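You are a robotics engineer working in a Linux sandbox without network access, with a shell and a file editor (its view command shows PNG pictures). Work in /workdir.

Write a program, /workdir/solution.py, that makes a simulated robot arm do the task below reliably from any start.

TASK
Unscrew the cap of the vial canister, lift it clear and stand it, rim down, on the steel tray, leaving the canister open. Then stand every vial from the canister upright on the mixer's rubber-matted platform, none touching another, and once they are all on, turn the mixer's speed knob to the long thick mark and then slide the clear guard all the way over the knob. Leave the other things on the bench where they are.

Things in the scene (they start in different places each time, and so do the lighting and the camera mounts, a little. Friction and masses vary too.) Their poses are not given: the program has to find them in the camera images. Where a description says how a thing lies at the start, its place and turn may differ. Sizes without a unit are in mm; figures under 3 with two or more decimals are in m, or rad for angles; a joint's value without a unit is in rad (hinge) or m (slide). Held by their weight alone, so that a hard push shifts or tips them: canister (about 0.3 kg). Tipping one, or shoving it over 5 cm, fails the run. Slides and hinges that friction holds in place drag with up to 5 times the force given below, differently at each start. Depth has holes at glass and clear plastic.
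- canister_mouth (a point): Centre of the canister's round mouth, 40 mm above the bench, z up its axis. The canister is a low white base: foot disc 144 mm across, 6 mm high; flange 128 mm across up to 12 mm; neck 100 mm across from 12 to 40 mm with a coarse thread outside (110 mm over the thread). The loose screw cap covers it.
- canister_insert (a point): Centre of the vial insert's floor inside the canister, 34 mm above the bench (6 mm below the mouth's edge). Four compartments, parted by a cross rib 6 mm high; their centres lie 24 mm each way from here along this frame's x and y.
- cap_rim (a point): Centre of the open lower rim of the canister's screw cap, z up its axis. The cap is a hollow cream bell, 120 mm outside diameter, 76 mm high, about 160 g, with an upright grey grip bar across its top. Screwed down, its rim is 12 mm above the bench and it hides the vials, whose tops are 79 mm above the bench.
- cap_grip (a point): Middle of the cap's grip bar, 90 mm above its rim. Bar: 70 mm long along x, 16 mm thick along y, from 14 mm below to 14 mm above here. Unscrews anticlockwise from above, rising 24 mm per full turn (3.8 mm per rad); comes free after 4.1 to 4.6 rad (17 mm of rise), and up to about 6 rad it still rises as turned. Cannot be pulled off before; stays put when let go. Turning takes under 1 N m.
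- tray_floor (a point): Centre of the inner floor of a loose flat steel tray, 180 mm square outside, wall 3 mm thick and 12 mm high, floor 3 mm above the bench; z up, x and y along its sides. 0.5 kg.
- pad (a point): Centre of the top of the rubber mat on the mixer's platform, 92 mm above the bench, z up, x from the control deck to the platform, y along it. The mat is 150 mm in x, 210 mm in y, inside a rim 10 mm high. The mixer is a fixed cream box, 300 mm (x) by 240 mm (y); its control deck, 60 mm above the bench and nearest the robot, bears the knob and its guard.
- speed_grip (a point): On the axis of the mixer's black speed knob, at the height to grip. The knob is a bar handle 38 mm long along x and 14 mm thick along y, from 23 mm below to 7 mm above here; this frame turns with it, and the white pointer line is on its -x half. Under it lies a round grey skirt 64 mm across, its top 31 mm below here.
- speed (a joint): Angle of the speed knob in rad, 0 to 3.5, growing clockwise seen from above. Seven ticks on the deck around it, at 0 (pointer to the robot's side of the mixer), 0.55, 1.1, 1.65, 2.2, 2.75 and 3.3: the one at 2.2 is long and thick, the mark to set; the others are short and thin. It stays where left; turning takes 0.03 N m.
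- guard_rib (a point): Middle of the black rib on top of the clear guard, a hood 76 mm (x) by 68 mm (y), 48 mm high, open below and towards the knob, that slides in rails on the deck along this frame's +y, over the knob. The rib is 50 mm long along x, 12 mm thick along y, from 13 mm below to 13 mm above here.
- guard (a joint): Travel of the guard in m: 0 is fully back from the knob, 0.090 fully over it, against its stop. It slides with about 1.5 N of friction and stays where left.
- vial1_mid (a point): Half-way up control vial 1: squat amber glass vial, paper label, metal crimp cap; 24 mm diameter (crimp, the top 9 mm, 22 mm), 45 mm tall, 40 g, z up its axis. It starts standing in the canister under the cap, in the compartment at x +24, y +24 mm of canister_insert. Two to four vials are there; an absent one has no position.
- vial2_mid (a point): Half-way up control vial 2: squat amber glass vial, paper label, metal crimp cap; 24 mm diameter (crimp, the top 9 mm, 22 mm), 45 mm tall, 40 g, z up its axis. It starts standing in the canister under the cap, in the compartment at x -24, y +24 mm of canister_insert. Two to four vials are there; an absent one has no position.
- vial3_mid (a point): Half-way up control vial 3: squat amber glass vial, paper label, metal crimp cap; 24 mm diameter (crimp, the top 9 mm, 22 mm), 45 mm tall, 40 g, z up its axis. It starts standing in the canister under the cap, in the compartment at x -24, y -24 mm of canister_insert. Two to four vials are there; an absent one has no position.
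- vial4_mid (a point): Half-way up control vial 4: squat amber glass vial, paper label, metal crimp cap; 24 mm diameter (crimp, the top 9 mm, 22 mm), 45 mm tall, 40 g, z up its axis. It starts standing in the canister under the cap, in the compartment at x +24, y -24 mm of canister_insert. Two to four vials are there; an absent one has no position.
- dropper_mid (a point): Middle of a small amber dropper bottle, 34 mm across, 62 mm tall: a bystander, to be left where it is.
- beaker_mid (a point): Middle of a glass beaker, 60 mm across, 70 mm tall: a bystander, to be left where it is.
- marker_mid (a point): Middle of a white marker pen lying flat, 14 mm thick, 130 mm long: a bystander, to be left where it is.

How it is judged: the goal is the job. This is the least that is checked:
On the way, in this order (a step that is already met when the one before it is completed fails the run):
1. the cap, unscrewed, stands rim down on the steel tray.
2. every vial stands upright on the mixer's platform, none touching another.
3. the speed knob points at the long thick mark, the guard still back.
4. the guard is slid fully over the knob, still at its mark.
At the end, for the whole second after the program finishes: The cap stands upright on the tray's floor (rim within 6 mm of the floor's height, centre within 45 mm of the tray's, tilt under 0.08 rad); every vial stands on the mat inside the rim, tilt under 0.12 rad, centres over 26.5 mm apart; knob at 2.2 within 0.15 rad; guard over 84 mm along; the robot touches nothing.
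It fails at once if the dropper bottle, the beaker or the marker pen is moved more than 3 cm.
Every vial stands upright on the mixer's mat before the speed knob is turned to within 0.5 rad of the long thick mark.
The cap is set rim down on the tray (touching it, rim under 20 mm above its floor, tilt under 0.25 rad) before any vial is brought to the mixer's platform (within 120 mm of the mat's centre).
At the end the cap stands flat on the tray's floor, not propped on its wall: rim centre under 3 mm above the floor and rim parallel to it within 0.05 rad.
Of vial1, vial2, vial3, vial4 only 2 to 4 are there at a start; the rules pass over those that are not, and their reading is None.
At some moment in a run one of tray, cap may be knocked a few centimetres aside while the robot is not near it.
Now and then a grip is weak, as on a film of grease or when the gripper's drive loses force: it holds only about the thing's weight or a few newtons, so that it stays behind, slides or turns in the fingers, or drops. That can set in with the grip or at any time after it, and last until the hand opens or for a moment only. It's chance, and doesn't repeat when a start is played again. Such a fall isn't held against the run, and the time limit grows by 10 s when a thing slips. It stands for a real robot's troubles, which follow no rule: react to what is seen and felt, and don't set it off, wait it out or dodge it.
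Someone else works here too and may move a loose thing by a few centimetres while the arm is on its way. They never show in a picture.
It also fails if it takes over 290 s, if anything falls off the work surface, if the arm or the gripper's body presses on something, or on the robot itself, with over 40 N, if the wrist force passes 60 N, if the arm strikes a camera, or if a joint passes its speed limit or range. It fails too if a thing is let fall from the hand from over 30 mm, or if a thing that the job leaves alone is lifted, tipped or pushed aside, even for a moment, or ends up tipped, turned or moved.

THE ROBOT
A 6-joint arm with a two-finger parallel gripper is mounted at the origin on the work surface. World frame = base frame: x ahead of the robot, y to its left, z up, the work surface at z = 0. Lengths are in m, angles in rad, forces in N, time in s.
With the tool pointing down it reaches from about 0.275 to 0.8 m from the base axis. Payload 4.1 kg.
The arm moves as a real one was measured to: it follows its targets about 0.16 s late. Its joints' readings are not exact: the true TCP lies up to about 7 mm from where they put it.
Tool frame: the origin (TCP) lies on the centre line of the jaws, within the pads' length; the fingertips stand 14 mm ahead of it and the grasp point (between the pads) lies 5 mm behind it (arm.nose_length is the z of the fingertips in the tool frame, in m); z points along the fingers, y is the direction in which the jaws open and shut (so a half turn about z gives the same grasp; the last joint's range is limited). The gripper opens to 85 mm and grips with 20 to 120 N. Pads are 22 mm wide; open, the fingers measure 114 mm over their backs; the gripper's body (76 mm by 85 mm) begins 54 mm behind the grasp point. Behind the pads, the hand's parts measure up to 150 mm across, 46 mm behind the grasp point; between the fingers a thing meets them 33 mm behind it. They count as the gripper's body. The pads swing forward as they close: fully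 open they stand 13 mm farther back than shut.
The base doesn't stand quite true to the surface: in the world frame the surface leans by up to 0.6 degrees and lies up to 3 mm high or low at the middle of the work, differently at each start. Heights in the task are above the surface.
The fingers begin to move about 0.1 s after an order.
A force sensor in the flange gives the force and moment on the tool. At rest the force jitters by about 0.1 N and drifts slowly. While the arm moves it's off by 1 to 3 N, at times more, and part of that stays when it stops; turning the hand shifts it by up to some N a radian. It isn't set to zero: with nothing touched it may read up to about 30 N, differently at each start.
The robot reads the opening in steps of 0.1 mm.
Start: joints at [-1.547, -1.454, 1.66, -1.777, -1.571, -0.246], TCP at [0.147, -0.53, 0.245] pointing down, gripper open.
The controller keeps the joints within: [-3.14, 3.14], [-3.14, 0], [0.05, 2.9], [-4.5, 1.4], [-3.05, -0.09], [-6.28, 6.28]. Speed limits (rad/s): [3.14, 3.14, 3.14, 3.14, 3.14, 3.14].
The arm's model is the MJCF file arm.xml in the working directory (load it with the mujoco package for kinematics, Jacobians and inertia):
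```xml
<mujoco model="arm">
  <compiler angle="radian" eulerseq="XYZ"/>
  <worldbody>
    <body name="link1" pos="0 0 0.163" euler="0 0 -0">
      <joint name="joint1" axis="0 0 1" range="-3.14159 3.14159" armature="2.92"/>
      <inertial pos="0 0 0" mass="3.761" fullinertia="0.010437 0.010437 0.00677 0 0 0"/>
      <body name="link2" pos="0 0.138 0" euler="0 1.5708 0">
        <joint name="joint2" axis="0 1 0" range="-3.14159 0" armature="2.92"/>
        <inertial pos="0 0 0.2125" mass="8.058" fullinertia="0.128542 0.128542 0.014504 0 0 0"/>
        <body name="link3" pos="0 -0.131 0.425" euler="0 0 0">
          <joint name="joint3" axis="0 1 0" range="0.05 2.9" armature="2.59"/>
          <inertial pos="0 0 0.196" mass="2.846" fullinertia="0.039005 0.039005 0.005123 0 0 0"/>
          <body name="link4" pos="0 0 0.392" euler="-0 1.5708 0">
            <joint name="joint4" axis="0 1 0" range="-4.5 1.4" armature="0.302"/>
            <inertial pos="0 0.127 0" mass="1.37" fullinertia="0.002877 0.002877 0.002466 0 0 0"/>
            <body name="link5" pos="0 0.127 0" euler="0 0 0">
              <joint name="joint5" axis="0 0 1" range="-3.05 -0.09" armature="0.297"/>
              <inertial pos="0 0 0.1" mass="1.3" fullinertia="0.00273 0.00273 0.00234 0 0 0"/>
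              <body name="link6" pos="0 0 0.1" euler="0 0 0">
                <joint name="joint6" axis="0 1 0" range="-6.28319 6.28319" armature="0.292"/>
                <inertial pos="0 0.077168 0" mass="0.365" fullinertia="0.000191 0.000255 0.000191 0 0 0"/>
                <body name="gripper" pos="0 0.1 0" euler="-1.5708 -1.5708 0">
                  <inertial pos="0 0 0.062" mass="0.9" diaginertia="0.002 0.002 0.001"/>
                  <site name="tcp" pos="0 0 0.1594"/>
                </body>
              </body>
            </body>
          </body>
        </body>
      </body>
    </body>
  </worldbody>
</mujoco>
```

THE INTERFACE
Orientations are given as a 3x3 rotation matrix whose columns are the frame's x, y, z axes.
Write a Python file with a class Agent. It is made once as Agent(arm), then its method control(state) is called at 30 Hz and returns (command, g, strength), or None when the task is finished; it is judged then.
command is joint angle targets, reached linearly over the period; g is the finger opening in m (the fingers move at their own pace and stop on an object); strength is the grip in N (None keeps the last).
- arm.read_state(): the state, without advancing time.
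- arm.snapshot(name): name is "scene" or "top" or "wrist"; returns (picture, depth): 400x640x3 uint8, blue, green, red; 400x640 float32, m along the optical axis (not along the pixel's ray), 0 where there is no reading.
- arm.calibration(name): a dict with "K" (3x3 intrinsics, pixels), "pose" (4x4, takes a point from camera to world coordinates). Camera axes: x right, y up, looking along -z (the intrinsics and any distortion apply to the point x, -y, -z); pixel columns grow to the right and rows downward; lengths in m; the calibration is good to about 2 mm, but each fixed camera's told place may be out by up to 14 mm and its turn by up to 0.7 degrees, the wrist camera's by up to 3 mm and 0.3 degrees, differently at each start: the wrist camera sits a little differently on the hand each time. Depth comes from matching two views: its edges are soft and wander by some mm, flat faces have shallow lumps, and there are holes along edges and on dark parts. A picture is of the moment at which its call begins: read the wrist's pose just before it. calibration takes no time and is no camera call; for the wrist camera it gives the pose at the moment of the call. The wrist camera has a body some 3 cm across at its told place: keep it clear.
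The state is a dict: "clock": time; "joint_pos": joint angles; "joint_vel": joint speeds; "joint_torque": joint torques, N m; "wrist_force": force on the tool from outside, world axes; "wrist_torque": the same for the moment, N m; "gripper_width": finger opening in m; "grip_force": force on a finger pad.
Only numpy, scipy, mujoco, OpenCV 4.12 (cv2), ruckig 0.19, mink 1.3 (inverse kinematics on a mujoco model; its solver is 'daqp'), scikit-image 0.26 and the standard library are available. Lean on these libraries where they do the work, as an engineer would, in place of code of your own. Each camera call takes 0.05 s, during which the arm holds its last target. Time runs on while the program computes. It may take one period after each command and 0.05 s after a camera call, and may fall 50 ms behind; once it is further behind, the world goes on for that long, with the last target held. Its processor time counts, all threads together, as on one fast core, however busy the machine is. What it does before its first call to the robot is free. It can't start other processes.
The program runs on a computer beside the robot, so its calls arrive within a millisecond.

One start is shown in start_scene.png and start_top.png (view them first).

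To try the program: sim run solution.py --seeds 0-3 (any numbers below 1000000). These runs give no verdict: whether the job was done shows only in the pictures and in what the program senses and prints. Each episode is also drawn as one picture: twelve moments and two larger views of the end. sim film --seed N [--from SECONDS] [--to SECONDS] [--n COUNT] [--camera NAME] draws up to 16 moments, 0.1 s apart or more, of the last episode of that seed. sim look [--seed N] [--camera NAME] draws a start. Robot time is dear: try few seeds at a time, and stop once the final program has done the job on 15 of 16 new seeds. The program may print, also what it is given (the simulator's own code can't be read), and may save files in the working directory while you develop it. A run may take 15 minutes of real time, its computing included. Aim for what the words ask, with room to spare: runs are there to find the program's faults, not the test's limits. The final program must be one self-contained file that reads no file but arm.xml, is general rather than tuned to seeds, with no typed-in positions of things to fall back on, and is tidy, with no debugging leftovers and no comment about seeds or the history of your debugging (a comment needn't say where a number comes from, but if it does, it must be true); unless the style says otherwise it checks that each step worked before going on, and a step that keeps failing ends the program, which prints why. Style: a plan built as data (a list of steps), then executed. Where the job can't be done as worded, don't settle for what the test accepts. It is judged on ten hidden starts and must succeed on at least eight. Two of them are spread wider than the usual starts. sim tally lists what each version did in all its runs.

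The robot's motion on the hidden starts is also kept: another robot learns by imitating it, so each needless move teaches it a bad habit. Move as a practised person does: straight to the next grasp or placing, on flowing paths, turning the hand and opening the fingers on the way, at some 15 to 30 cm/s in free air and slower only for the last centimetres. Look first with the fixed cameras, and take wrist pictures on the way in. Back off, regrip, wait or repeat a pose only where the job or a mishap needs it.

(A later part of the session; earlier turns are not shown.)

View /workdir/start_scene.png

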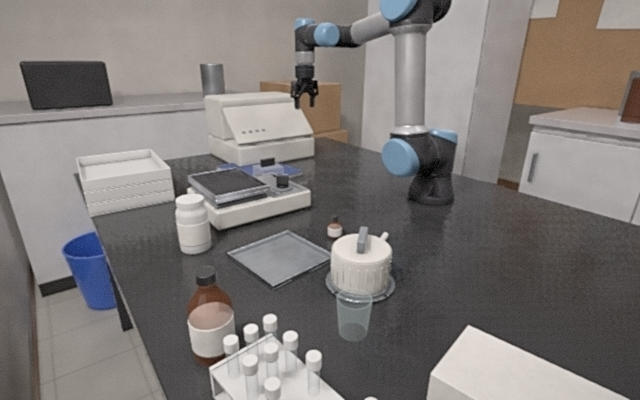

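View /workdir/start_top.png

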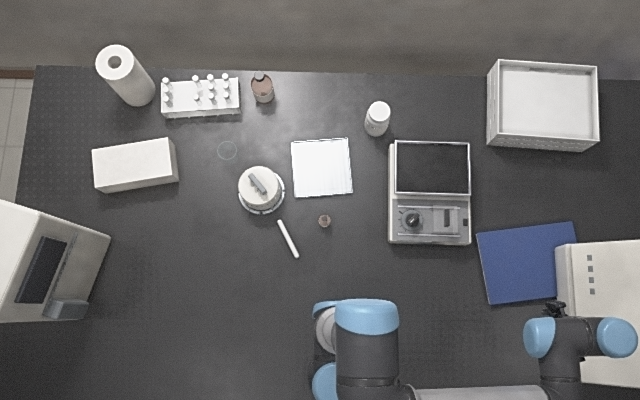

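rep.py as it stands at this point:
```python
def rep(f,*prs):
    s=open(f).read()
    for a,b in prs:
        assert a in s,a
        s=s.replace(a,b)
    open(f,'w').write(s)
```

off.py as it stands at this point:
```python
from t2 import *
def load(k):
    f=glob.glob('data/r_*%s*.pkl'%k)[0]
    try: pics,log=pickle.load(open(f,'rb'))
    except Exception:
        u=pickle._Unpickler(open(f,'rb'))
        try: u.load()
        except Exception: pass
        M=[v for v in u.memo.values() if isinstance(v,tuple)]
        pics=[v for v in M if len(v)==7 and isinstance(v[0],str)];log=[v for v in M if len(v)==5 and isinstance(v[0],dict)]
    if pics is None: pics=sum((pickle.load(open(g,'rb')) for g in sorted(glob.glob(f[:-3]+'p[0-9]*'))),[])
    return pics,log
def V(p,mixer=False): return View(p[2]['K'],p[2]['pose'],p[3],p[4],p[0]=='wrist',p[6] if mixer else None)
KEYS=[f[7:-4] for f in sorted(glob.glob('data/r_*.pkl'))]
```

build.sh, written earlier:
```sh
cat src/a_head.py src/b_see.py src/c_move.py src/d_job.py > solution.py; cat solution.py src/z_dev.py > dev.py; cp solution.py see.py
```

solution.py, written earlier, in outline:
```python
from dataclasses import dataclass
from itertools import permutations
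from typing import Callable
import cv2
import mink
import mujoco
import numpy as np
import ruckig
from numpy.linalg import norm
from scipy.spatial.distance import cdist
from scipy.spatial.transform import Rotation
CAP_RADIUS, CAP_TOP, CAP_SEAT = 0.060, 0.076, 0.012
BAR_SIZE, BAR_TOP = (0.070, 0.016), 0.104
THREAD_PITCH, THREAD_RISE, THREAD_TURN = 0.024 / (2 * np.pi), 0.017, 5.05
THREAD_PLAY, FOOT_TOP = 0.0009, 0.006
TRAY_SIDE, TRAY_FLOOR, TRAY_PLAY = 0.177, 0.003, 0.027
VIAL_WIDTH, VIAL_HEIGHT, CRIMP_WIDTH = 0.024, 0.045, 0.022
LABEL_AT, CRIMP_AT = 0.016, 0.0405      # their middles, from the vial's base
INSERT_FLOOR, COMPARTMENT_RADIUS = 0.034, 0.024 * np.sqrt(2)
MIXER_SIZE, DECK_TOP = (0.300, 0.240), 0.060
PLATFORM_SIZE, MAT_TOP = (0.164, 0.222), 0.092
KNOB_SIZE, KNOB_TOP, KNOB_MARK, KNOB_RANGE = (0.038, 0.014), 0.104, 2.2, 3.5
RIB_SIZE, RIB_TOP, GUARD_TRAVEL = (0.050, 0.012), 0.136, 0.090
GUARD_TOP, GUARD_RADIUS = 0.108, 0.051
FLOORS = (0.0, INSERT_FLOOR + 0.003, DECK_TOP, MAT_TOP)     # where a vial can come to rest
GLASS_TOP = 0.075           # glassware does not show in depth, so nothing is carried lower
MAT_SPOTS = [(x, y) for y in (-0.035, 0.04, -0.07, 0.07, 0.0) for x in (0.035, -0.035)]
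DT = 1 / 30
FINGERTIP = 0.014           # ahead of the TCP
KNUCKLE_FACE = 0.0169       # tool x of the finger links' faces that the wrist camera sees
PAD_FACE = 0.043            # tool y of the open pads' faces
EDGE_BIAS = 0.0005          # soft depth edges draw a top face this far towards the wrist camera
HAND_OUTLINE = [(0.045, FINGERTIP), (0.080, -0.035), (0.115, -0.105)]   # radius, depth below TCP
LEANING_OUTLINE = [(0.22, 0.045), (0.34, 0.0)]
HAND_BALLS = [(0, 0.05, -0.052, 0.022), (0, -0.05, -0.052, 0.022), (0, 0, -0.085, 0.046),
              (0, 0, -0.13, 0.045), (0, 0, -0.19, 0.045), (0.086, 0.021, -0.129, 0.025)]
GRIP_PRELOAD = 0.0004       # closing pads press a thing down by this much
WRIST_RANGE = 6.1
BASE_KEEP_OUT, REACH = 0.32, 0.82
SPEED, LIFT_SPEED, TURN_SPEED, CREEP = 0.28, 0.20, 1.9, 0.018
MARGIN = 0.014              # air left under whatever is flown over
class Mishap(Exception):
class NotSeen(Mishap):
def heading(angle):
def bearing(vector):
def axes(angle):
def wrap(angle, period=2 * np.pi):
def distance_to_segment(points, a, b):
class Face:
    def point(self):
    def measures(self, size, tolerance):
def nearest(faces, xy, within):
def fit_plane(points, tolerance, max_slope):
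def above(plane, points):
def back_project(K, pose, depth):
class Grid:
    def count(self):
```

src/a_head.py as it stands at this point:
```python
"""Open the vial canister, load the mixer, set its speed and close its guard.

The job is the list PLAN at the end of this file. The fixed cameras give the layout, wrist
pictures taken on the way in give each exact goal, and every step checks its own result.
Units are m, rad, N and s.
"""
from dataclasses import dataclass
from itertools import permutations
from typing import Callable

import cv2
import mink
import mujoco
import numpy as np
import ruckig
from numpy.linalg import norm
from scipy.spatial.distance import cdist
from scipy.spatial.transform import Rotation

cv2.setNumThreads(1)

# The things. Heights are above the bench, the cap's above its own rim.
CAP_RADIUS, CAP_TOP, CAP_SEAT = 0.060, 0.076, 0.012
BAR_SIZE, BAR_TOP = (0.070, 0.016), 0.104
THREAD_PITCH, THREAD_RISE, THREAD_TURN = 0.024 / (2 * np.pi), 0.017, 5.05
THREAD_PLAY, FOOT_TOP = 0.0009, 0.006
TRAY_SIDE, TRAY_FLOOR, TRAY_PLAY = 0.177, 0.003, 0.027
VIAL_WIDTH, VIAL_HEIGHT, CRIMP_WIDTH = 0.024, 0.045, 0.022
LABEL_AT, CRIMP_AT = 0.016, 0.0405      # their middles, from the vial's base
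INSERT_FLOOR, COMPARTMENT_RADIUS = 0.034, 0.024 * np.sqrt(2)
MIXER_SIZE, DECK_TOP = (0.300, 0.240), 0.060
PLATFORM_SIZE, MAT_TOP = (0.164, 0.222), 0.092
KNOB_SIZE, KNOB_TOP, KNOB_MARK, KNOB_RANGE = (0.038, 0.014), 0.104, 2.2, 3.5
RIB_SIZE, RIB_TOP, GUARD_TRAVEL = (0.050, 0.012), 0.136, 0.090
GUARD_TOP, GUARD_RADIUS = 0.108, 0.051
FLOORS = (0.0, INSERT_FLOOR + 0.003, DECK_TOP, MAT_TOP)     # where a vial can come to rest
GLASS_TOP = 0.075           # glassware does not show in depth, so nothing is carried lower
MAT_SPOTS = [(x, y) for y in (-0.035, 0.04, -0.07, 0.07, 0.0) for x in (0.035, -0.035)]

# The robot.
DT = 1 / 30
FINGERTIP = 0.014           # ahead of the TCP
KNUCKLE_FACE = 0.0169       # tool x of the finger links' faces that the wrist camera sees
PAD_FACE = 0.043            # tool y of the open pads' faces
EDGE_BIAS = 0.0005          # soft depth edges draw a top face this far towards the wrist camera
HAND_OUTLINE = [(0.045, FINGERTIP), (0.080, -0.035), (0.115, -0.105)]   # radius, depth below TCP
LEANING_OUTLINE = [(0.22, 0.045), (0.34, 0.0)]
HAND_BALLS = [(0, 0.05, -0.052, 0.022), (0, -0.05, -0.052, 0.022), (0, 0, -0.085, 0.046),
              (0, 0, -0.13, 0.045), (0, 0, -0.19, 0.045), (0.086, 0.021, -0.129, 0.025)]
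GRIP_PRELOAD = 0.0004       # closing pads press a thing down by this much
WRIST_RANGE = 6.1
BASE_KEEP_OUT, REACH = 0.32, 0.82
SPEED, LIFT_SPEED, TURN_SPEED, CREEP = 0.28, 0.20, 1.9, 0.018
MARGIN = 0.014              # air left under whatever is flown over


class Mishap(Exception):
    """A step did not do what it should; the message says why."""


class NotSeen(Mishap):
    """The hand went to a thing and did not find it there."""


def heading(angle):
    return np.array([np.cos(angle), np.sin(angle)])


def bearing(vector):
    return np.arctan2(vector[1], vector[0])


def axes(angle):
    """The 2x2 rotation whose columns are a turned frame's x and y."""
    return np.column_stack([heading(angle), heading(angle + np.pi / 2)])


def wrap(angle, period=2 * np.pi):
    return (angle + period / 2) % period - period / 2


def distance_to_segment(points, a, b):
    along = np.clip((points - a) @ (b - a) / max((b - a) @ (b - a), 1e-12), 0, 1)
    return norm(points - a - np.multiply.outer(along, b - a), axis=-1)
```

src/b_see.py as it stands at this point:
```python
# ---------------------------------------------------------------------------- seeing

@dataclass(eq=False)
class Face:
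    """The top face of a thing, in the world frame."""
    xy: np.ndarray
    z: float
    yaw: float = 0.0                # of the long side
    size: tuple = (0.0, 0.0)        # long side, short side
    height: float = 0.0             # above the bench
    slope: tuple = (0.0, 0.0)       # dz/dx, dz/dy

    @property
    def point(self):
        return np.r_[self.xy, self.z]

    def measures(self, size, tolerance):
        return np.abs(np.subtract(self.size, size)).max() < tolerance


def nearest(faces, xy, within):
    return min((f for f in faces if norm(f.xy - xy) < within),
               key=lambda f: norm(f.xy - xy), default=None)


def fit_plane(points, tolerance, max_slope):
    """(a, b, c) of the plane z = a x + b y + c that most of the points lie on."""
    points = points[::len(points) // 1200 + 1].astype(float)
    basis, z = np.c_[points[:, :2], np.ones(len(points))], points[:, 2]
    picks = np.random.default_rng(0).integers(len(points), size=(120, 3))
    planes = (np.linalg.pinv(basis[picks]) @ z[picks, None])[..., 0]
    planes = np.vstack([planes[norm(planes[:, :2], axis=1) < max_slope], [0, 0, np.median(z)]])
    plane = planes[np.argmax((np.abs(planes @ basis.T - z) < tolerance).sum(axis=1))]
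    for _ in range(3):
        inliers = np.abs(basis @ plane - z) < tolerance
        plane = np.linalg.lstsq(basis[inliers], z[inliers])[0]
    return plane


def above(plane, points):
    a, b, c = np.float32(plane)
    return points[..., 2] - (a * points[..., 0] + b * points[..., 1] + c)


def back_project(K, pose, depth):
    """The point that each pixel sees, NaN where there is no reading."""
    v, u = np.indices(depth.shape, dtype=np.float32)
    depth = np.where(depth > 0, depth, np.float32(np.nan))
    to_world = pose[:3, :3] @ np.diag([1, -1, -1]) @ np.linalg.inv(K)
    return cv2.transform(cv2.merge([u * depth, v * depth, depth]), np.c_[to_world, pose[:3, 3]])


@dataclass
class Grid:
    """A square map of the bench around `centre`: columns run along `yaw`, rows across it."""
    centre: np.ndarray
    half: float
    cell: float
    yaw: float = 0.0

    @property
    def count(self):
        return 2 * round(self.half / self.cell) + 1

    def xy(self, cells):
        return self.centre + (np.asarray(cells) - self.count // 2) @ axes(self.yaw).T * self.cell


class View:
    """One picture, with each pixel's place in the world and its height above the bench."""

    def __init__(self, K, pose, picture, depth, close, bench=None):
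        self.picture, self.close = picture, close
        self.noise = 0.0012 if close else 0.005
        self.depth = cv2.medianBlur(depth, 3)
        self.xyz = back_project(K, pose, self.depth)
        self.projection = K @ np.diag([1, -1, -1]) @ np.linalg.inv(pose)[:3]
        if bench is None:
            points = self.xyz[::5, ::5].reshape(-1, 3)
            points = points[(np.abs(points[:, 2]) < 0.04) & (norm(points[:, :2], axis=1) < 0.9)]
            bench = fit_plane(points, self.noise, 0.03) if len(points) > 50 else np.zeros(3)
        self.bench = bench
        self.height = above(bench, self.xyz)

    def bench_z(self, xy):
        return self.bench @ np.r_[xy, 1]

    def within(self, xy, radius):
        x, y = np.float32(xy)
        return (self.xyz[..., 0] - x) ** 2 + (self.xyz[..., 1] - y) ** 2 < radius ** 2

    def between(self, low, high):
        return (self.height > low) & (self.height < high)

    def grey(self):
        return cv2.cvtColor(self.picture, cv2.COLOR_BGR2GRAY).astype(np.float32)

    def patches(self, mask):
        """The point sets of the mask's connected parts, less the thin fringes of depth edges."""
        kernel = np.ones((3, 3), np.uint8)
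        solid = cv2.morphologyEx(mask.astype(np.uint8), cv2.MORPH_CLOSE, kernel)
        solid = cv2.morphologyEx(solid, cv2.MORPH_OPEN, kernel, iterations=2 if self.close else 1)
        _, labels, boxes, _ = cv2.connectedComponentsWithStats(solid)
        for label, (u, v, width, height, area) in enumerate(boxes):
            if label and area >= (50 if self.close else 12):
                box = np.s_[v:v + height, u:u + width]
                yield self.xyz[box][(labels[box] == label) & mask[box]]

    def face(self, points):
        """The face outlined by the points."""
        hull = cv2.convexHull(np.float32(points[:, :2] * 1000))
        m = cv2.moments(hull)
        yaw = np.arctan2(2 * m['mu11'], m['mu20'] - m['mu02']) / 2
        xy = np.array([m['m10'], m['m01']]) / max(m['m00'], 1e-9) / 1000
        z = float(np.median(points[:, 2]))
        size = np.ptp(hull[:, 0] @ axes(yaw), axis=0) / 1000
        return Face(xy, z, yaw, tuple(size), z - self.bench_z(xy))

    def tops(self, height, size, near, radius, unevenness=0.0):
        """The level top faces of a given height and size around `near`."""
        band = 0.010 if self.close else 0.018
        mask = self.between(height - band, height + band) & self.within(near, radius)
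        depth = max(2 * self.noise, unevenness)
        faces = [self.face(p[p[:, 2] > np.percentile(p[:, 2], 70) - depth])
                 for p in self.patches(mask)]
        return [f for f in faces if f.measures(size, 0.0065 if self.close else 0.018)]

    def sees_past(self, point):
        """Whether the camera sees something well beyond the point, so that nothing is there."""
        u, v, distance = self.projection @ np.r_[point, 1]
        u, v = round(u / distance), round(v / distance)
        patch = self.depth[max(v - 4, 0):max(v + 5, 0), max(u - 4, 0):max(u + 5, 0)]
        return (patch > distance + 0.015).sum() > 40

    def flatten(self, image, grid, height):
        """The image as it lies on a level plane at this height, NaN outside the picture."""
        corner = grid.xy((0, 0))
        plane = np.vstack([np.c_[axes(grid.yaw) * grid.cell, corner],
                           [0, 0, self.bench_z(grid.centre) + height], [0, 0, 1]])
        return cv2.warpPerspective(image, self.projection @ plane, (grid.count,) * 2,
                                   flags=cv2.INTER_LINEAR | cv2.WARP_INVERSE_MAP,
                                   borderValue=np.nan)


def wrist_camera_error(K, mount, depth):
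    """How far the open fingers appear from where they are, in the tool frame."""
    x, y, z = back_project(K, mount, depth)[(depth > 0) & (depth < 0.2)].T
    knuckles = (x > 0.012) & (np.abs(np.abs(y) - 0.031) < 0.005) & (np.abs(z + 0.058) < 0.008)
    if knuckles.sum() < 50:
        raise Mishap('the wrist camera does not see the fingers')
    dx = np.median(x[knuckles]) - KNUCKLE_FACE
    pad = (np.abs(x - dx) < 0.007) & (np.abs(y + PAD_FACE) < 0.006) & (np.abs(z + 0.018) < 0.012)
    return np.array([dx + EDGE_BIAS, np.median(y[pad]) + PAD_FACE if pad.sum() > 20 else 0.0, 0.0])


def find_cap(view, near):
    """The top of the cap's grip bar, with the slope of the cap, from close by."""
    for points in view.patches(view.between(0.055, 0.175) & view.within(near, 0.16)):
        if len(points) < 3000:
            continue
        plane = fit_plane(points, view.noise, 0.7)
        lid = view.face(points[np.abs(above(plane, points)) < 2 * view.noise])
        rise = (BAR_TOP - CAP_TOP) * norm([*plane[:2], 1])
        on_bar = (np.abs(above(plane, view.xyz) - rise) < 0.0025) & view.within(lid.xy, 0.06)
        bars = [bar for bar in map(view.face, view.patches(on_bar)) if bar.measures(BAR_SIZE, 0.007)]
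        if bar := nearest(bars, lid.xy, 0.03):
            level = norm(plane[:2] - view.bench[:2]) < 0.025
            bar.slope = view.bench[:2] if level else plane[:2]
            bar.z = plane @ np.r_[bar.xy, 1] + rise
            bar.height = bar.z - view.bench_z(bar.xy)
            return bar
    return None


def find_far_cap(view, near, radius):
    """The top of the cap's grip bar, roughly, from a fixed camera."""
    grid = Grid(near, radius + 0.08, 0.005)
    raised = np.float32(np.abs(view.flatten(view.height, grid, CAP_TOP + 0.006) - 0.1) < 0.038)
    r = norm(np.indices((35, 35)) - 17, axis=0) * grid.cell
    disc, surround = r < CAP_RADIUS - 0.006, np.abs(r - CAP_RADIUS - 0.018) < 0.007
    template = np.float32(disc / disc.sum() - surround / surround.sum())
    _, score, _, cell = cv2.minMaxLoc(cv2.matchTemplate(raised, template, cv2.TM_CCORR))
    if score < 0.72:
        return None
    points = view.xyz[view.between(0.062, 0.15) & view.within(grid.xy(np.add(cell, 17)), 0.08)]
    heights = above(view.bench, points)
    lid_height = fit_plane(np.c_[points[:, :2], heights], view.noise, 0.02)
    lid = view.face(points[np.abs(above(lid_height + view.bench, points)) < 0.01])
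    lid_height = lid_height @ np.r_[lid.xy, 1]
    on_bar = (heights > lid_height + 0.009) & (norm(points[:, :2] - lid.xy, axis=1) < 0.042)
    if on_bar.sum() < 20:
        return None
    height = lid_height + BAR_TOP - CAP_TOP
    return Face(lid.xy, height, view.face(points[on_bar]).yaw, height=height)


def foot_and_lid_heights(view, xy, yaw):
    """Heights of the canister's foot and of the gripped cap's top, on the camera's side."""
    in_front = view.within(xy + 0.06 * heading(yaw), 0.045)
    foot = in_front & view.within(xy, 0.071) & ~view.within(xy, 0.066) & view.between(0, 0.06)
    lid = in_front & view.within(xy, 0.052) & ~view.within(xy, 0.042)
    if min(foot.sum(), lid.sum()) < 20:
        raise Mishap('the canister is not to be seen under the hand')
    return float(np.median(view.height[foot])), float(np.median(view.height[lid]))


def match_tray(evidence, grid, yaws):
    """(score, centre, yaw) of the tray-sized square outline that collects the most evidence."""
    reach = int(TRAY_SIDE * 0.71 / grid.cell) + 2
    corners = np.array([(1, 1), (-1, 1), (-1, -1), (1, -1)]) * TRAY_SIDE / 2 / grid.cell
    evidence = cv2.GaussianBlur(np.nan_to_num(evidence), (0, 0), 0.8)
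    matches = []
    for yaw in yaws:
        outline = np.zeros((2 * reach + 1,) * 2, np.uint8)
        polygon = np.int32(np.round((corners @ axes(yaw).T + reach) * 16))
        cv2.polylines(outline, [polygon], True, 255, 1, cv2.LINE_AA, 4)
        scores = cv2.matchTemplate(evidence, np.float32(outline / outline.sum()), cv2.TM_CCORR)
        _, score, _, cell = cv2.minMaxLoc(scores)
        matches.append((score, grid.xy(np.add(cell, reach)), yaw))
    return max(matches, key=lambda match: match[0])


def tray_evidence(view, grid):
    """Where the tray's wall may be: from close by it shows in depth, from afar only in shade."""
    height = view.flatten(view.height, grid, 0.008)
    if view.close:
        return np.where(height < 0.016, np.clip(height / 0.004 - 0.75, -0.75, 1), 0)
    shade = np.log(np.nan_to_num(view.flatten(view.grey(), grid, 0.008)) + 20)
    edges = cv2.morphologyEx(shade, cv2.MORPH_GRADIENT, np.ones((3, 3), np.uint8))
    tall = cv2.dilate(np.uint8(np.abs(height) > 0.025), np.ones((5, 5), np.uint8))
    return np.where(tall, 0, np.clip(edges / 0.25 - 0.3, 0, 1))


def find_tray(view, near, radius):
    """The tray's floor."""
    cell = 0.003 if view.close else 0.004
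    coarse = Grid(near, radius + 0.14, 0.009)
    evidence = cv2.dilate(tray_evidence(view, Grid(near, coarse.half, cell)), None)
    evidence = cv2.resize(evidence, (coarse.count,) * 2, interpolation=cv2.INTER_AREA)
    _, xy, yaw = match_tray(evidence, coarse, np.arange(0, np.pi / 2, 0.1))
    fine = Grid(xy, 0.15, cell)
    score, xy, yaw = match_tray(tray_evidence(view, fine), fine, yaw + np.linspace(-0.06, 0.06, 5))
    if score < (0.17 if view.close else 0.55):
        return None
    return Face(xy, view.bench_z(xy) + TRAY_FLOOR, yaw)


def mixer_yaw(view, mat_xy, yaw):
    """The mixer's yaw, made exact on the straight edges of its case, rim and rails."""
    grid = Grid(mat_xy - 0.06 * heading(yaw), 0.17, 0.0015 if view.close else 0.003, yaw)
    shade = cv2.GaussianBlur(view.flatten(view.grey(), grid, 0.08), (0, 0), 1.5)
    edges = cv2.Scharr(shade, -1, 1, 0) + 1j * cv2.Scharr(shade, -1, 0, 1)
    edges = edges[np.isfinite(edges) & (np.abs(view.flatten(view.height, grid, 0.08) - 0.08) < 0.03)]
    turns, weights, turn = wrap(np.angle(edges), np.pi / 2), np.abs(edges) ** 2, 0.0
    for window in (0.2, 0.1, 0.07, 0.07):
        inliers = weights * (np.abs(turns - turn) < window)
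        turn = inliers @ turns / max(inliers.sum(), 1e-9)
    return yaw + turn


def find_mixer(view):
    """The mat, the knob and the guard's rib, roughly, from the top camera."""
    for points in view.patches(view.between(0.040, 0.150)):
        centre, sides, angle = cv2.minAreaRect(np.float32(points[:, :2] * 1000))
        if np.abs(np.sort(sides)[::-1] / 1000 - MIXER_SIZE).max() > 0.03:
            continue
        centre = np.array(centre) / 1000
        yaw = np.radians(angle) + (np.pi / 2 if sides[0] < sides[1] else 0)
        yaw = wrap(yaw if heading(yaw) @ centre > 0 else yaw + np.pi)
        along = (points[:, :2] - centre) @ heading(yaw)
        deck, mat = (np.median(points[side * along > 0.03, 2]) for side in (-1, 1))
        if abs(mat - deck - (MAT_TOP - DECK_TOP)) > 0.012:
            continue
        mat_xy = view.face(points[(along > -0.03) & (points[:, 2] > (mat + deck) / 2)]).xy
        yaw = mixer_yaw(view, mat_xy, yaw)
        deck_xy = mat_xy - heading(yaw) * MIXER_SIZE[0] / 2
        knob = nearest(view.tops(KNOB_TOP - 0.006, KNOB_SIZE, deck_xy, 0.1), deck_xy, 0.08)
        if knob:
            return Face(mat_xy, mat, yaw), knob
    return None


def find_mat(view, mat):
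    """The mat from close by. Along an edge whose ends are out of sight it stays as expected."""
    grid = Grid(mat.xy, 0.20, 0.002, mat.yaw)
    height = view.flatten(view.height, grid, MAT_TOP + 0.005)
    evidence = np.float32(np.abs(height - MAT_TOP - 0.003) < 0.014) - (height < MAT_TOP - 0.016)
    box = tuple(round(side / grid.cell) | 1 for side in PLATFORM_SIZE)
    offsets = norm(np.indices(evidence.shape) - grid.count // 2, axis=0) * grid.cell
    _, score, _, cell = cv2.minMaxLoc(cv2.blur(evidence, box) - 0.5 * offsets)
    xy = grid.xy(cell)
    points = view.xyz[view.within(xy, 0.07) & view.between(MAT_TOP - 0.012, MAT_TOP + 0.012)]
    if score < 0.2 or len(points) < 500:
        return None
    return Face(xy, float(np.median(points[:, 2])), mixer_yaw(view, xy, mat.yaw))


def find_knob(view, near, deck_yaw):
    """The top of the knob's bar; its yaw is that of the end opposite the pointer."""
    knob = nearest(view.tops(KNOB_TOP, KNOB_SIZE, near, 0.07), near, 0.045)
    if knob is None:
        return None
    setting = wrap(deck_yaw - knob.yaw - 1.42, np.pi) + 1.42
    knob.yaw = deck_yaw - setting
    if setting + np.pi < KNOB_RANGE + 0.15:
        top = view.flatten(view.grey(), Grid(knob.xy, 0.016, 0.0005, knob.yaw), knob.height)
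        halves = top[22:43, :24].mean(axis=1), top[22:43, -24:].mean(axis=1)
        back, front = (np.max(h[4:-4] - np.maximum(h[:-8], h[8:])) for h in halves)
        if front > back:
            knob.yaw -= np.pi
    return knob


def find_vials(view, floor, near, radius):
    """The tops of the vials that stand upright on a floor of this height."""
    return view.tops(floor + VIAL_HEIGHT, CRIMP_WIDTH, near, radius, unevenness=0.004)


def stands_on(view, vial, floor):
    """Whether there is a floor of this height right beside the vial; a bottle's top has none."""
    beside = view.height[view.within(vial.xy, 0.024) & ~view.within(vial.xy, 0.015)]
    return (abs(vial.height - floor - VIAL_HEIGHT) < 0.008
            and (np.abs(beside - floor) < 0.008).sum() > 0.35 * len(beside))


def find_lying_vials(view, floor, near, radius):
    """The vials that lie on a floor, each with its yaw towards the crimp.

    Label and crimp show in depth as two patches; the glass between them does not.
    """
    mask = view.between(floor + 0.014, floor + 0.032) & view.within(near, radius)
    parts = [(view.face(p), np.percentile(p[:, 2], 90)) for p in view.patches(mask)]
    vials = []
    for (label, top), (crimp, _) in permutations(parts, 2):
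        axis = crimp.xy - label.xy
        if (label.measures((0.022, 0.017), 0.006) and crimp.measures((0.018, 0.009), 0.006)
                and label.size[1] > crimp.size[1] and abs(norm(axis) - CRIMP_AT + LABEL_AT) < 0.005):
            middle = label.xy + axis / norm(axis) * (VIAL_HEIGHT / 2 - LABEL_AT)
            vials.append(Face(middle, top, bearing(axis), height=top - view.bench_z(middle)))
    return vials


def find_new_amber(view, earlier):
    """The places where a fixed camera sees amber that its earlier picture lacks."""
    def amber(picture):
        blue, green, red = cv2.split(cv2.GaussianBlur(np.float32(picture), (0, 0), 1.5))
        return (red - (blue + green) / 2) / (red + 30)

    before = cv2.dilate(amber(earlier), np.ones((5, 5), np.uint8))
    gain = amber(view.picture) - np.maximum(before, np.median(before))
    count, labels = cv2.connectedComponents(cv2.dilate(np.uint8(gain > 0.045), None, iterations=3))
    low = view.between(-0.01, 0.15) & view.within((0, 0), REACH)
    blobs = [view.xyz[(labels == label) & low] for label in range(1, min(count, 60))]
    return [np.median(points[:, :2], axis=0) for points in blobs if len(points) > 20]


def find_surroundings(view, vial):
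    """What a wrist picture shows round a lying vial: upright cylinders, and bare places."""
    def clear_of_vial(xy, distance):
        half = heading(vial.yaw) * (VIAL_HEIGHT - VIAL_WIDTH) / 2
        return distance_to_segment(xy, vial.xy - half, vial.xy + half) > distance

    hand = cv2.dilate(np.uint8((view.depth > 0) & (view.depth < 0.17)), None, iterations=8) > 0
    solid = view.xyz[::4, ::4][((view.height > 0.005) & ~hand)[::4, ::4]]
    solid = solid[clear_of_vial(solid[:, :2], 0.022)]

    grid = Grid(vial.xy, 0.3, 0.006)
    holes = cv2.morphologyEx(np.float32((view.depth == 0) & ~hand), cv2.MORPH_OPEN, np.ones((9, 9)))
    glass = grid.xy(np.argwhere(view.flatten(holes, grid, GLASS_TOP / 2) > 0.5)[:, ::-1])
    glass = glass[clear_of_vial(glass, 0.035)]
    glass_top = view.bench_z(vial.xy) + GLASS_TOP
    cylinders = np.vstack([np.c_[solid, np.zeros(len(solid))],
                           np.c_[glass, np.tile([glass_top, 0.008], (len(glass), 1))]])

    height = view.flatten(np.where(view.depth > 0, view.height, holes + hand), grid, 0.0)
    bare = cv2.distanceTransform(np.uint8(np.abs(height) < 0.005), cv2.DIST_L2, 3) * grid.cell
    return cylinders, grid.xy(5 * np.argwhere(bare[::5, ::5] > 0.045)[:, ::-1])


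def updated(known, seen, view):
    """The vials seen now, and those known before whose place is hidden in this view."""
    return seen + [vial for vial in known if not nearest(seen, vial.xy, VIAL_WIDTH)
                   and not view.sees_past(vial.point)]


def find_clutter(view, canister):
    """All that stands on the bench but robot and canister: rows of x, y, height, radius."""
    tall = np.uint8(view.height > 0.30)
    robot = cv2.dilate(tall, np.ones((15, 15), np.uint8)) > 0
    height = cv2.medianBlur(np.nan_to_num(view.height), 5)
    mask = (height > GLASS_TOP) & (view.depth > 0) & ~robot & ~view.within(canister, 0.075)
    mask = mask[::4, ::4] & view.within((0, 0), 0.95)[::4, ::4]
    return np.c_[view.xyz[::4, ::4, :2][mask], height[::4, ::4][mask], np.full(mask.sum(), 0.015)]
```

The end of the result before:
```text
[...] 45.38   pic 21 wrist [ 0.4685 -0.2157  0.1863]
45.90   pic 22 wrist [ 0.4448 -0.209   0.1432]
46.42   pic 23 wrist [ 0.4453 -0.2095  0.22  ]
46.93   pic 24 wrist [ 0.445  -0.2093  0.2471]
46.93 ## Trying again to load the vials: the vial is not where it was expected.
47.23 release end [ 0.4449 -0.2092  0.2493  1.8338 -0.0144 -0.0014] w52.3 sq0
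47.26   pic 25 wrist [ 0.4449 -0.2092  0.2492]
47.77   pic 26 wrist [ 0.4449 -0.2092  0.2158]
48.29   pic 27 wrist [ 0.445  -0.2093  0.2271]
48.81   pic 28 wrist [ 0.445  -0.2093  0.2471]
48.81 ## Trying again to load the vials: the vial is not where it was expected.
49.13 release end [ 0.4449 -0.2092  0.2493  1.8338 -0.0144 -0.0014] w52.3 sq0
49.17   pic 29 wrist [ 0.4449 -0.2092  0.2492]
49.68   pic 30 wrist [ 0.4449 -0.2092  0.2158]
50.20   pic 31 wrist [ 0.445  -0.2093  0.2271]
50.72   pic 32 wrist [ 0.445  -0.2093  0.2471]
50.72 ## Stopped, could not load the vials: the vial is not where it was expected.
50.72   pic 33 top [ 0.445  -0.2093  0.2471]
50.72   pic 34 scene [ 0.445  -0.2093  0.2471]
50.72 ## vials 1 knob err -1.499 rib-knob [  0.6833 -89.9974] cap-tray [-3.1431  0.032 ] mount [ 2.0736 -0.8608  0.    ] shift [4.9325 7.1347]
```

```bash
cd /workdir; python - <<'E'
from rep import rep
rep('src/a_head.py',("LABEL_AT, C","FEWEST_VIALS, MOST_VIALS = 2, 4\nLABEL_AT, C"))
rep('src/b_see.py',("> 0.35 * len(beside)","> 100"))
E
sh build.sh; python -c "import solution; solution.Agent(None)" && (cat dev.py src/inj.py src/inj2.py; echo "DROP_AT,DROP_ROOM,DROP_NEAR,DROP_DIR,DROP_END=2,.08,[-.1,.3],1.0,False") > ex3.py && sim run ex3.py --seeds 3,5 && for f in $(ls -t data/*.txt | head -2); do grep -A14 'cap slipped' $f | grep -v begin; sed -n '/vial slipped/,$p' $f | grep -v '\[\]$\|begin' | head -36; done
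```

```text
seed 3: ran (78.24 s, 0.59 s of it while the program computed)
  peaks (forces smoothed over 0.04 s; joint_speed as a share of its limit): {'wrist_N': 12.89, 'joint_speed': 0.6}; upsets: ['tray was moved 25 mm at 2.2 s', 'cap knocked at 35.6 s']
  printed:
    data/r_221146378_18601
    9.2 Trying again to open the canister: the cap slipped.
    15.3 Trying again to open the canister: the cap slipped.
    40.4 drop at [ 0.68  -0.015]
    48.4 Trying again to load the vials: the vial slipped.
    76.7 Done.
    76.7 vials 3 knob err -0.001 rib-knob [-0.1126  0.0346] cap-tray [-5.5289 45.186 ] mount [ 2.0105 -0.9955  0.    ] shift [5.2154 7.3296]
seed 5: ran (57.07 s, 1.45 s of it while the program computed)
  peaks (forces smoothed over 0.04 s; joint_speed as a share of its limit): {'wrist_N': 39.48, 'joint_speed': 0.6}
  printed:
    data/r_221149799_18600
    8.9 Trying again to open the canister: the cap slipped.
    14.6 Trying again to open the canister: the cap slipped.
    36.6 drop at [0.32  0.215]
    45.2 Trying again to load the vials: the vial slipped.
    55.5 Trying again to load the vials: the hand bumped into something.
    55.5 Trying again to load the vials: the hand bumped into something.
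    55.6 Stopped, could not load the vials: the hand bumped into something.
    55.6 vials 2 knob err -1.863 rib-knob [  0.2217 -82.5621] cap-tray [-0.1351  0.0071] mount [ 3.671  -0.4161  0.    ] shift [ 0.7095 -4.2968]
seed 3 drawn, picture: /workdir/pics/film_27_3.png
seed 5 drawn, picture: /workdir/pics/film_27_5.png
2 run
9.25 ## Trying again to open the canister: the cap slipped.
9.77 release end [ 0.4471  0.3493  0.1895  2.7406 -0.0143 -0.0012] w38.3 sq0
10.37   pic 6 wrist [0.4453 0.3748 0.1895]
10.37     find_cap (451.8 438.9 135.7) yaw-0.401 69x16 h134.2 sl0.012
10.92   pic 7 wrist [0.4494 0.418  0.216 ]
10.92     find_cap (452.0 438.3 135.9) yaw-0.409 69x14 h134.3 sl0.012
11.50 fly end [ 0.4521  0.4383  0.1279  2.7326 -0.0121  0.001 ] w42.0 sq0
11.80 grip end [ 0.4521  0.4383  0.1279  2.7326 -0.0121  0.001 ] w15.2 sq38
12.57   pic 8 wrist [0.452  0.4383 0.1309]
12.57     foot_and_lid_heights [0.0056246984750032425; 0.10903440415859222]
15.12 fly end [ 0.4536  0.0978  0.125   3.2657 -0.     -0.    ] w15.2 sq37
--
15.28 ## Trying again to open the canister: the cap slipped.
15.40 release end [ 0.4536  0.0978  0.1389  3.2657 -0.     -0.    ] w39.5 sq0
16.23   pic 9 wrist [0.4535 0.0978 0.1545]
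16.23     find_cap (447.6 84.5 114.9) yaw0.139 67x15 h114.7 sl0.145
17.32 fly end [ 0.4477  0.0857  0.107   3.2801 -0.0106 -0.1435] w42.0 sq0
17.62 grip end [ 0.4477  0.0857  0.107   3.2801 -0.0106 -0.1435] w15.2 sq38
18.55   pic 10 wrist [0.433  0.0644 0.1848]
18.55     find_tray (454.2 32.3 3.1) yaw1.030 0x0 h0.0 sl0.000
19.67 fly end [ 0.4542  0.0323  0.1064  3.2801 -0.0143 -0.0012] w15.2 sq37
20.03 touch_down end [ 0.4542  0.0323  0.102   3.2801 -0.0143 -0.0012] w15.2 sq37
48.38 ## Trying again to load the vials: the vial slipped.
48.64 release end [ 0.68   -0.055   0.145   4.1416  0.      0.    ] w52.3 sq0
49.44 fly end [ 0.696  -0.0292  0.2204  4.1416 -0.0143 -0.0012] w56.0 sq0
49.44   pic 26 wrist [ 0.6932 -0.0339  0.2191]
49.44     find_knob None
49.44     find_lying_vials [(687.2 -6.3 27.2) yaw0.947 0x0 h24.0 sl0.000]
49.79   pic 27 wrist [ 0.6959 -0.0293  0.2204]
49.79     find_knob None
49.79     find_lying_vials [(687.1 -6.0 27.0) yaw0.941 0x0 h23.9 sl0.000]
49.79 roomiest 20 Grasp(pose=array([ 0.6894, -0.0027,  0.0243,  4.0821, -0.3536, -0.4847]), width=0.024)
49.79 roomiest 72 Grasp(pose=array([ 0.6891, -0.0625,  0.0245,  4.1888,  0.35  ,  0.6062]), width=0.024)
51.99 fly end [ 0.6894 -0.0027  0.0319  4.0821 -0.3536 -0.4847] w40.0 sq0
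52.56 touch_down end [ 0.6894 -0.0027  0.0239  4.0821 -0.3536 -0.4847] w40.0 sq0
52.79 grip end [ 0.6894 -0.0027  0.0239  4.0821 -0.3536 -0.4847] w22.2 sq36
55.26 fly end [ 0.6911 -0.059   0.0363  4.1888 -0.3    -0.5196] w22.2 sq35
56.09 touch_down end [ 0.6911 -0.059   0.0213  4.1888 -0.3    -0.5196] w22.2 sq36
56.29 release end [ 0.6911 -0.059   0.024   4.1888 -0.3    -0.5196] w35.4 sq0
58.42 fly end [ 0.7061 -0.0331  0.17    4.1888 -0.0143 -0.0012] w40.0 sq0
58.42   pic 28 wrist [ 0.7049 -0.0346  0.1704]
58.42     find_knob None
58.42     find_lying_vials [(688.4 -62.5 27.6) yaw0.996 0x0 h24.5 sl0.000]
58.77   pic 29 wrist [ 0.7061 -0.0331  0.17  ]
58.77     find_knob None
58.77     find_lying_vials [(688.0 -62.3 27.3) yaw0.997 0x0 h24.2 sl0.000]
58.77 roomiest 2 Grasp(pose=array([ 0.6901, -0.059 ,  0.0246,  4.1388,  0.3798,  0.588 ]), width=0.024)
58.77 roomiest 24 Grasp(pose=array([ 0.6173, -0.2327,  0.1191,  2.568 , -0.7314,  0.4725]), width=0.024)
61.39 fly end [ 0.6901 -0.059   0.0322  4.1388  0.3798  0.588 ] w40.0 sq0
61.96 touch_down end [ 0.6901 -0.059   0.0242  4.1388  0.3798  0.588 ] w40.0 sq0
62.19 grip end [ 0.6901 -0.059   0.0242  4.1388  0.3798  0.588 ] w22.3 sq37
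65.83 fly end [ 0.6173 -0.2327  0.1308  2.568  -0.7314  0.4725] w22.3 sq36
66.69 touch_down end [ 0.6173 -0.2327  0.1152  2.568  -0.7314  0.4725] w22.3 sq36
66.89 release end [ 0.6173 -0.2327  0.1179  2.568  -0.7314  0.4725] w35.5 sq0
68.92 fly end [ 0.6425 -0.249   0.1956  2.568  -0.0143 -0.0012] w40.0 sq0
68.92   pic 30 wrist [ 0.6414 -0.2483  0.1954]
68.92     find_knob None
68.92     find_vials [(550.3 -304.2 138.0) yaw1.376 22x22 h134.7 sl0.000; (625.6 -239.9 138.5) yaw0.214 22x21 h135.2 sl0.000; (619.7 -311.0 138.6) yaw1.304 24x22 h135.3 sl0.000]
8.93 ## Trying again to open the canister: the cap slipped.
9.47 release end [ 0.4764  0.2038  0.1877  3.8288 -0.0007 -0.006 ] w38.3 sq0
10.23   pic 6 wrist [0.479  0.2338 0.1894]
10.23     find_cap (457.0 293.1 135.4) yaw0.675 67x15 h134.6 sl0.007
10.65   pic 7 wrist [0.4655 0.2773 0.2143]
10.65     find_cap (456.2 292.5 135.4) yaw0.654 68x14 h134.6 sl0.007
11.20 fly end [ 0.4562  0.2926  0.1274  3.7954 -0.0003 -0.0072] w42.0 sq0
11.50 grip end [ 0.4562  0.2926  0.1274  3.7954 -0.0003 -0.0072] w15.3 sq38
12.23   pic 8 wrist [0.4561 0.2925 0.1301]
12.23     foot_and_lid_heights [0.00440409779548645; 0.10897039622068405]
14.42 fly end [ 0.5937  0.0801  0.125   4.2486  0.     -0.    ] w15.3 sq38
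--
14.58 ## Trying again to open the canister: the cap slipped.
14.68 release end [ 0.5937  0.0801  0.1389  4.2486  0.     -0.    ] w37.2 sq0
15.51   pic 9 wrist [0.5935 0.0801 0.1545]
15.51     find_cap (592.1 79.9 112.6) yaw1.073 69x15 h113.2 sl0.115
16.62 fly end [ 0.5931  0.08    0.1047  4.2148 -0.1143 -0.0107] w42.0 sq0
16.93 grip end [ 0.5931  0.08    0.1047  4.2148 -0.1143 -0.0107] w15.3 sq38
17.93   pic 10 wrist [0.554  0.0785 0.1841]
17.93     find_tray (536.7 83.7 2.1) yaw0.040 0x0 h0.0 sl0.000
18.64 fly end [ 0.5367  0.0837  0.1038  4.2148 -0.0007 -0.006 ] w15.3 sq37
19.01 touch_down end [ 0.5367  0.0837  0.0994  4.2148 -0.0007 -0.006 ] w15.3 sq37
45.17 ## Trying again to load the vials: the vial slipped.
45.48 release end [ 0.32    0.175   0.145   4.1416  0.     -0.    ] w52.3 sq0
46.27 fly end [ 0.3362  0.2002  0.2263  4.1416 -0.0007 -0.006 ] w56.0 sq0
46.27   pic 23 wrist [0.3336 0.1957 0.2243]
46.27     find_knob None
46.27     find_vials [(472.0 324.6 79.0) yaw0.650 25x18 h78.7 sl0.000]
46.27     find_lying_vials [(328.3 226.7 24.1) yaw0.980 0x0 h24.4 sl0.000]
46.62   pic 24 wrist [0.3362 0.2002 0.2262]
46.62     find_knob None
46.62     find_vials [(472.1 323.9 79.1) yaw0.560 21x17 h78.7 sl0.000]
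46.62     find_lying_vials [(327.9 227.1 24.4) yaw0.962 0x0 h24.6 sl0.000]
46.62 roomiest 20 Grasp(pose=array([ 0.3279,  0.2271,  0.0216,  2.5326,  0.4921, -0.3432]), width=0.045)
46.62 roomiest 72 Grasp(pose=array([0.2999, 0.3205, 0.0216, 4.1888, 0.35  , 0.6062]), width=0.024)
50.39 fly end [ 0.3279  0.2271  0.0292  2.5326  0.4921 -0.3432] w61.0 sq0
50.96 touch_down end [ 0.3279  0.2271  0.0212  2.5326  0.4921 -0.3432] w61.0 sq0
51.19 grip end [ 0.3279  0.2271  0.0212  2.5326  0.4921 -0.3432] w44.2 sq35
54.56 fly end [ 0.2999  0.3205  0.0336  2.618   0.5196 -0.3   ] w44.5 sq20
55.46 touch_down end [ 0.2999  0.3205  0.0174  2.618   0.5196 -0.3   ] w44.1 sq40
55.46 ## Trying again to load the vials: the hand bumped into something.
55.49 ## Trying again to load the vials: the hand bumped into something.
55.58 ## Stopped, could not load the vials: the hand bumped into something.
55.58   pic 25 top [0.3003 0.3211 0.0203]
55.58   pic 26 scene [0.3003 0.3211 0.0203]
55.58 ## vials 2 knob err -1.863 rib-knob [  0.2217 -82.5621] cap-tray [-0.1351  0.0071] mount [ 3.671  -0.4161  0.    ] shift [ 0.7095 -4.2968]
```

```bash
cd /workdir; tail -12 data/*18601.txt; python -c "
from off import *
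pics,log=load(18600)
for l in log[-60::2]: print('%.2f %.2f %.2f'%(l[0]['clock'],l[1][2]*1e3,l[2][2,3]*1e3),l[0]['wrist_force'].round(1),'%.1f %.0f'%(l[0]['gripper_width']*1e3,l[0]['grip_force']),l[4])
a=[pics[24][3],pics[-1][3]];pics,log=load(18601);cv2.imwrite('m.png',np.vstack([np.hstack(a),np.hstack([pics[-2][3],pics[-1][3]])]))"
```

View /workdir/m.png

```text
76.69   pic 36 wrist [ 0.4399 -0.2016  0.1533]
76.69     find_knob None
76.69   pic 37 top [ 0.4399 -0.2016  0.1533]
76.69     find_far_cap (443.5 73.4 106.3) yaw0.193 0x0 h106.3 sl0.000
76.69     find_tray (454.2 37.3 12.6) yaw1.070 0x0 h0.0 sl0.000
76.69   pic 38 scene [ 0.4399 -0.2016  0.1533]
76.69     find_far_cap (453.7 82.5 106.8) yaw0.094 0x0 h106.8 sl0.000
76.69     find_tray (459.2 37.3 -1.6) yaw1.060 0x0 h0.0 sl0.000
76.69 ## Done.
76.69   pic 39 top [ 0.4399 -0.2016  0.1533]
76.69   pic 40 scene [ 0.4399 -0.2016  0.1533]
76.69 ## vials 3 knob err -0.001 rib-knob [-0.1126  0.0346] cap-tray [-5.5289 45.186 ] mount [ 2.0105 -0.9955  0.    ] shift [5.2154 7.3296]
53.56 203.39 237.87 [  6.9 -18.2  -4.3] 44.5 20 fly
53.62 190.06 225.61 [  7.1 -16.4  -4.4] 44.5 20 fly
53.69 176.72 212.73 [  8.1 -16.4  -4.4] 44.5 20 fly
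53.76 163.39 199.58 [  7.4 -17.5  -4. ] 44.5 20 fly
53.83 150.06 186.33 [  6.5 -17.   -4.9] 44.5 20 fly
53.89 136.72 173.02 [  7.5 -17.8  -5.3] 44.5 20 fly
53.96 123.39 159.70 [  7.3 -18.6  -5.4] 44.5 20 fly
54.02 110.06 146.37 [  8.3 -17.5  -5. ] 44.5 20 fly
54.09 96.72 133.03 [  7.3 -17.7  -4.3] 44.5 20 fly
54.16 83.39 119.70 [  6.2 -17.8  -5. ] 44.5 20 fly
54.23 70.06 106.37 [  7.6 -17.1  -4.2] 44.5 20 fly
54.29 56.74 93.03 [  7.7 -17.9  -4.9] 44.5 20 fly
54.36 44.77 79.70 [  8.8 -17.4  -4.1] 44.5 20 fly
54.42 37.18 66.50 [  8.5 -17.4  -4.5] 44.5 20 fly
54.49 34.22 54.37 [  8. -17.  -5.] 44.5 20 fly
54.56 32.97 44.98 [  7.9 -17.   -6.4] 44.5 20 touch_down
54.62 31.77 39.01 [  7.6 -18.1  -6. ] 44.5 20 touch_down
54.69 30.57 35.56 [  6.6 -17.6  -5.9] 44.5 20 touch_down
54.76 29.37 33.39 [  7.8 -17.9  -5.5] 44.5 20 touch_down
54.83 28.17 31.75 [  7.7 -17.2  -5.2] 44.5 20 touch_down
54.89 26.97 30.36 [  7.4 -17.4  -5.5] 44.5 20 touch_down
54.96 25.77 29.09 [  7.3 -17.5  -4.6] 44.5 20 touch_down
55.02 24.57 27.86 [  7.5 -17.5  -4.6] 44.5 20 touch_down
55.09 23.37 26.64 [  7.4 -17.8  -4.9] 44.5 20 touch_down
55.16 22.17 25.44 [  7.4 -18.4  -4.6] 44.5 20 touch_down
55.23 20.97 24.24 [  7.8 -17.9  -4.8] 44.5 20 touch_down
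55.29 19.77 23.03 [  7.9 -18.1  -5.5] 44.5 20 touch_down
55.36 18.57 21.86 [  7.3 -17.8  -3.1] 44.5 20 touch_down
55.42 17.37 20.71 [  7.  -17.7  -2.5] 44.5 20 touch_down
55.49 20.15 20.15 [  3.6 -24.6  38.6] 44.1 42 release
```

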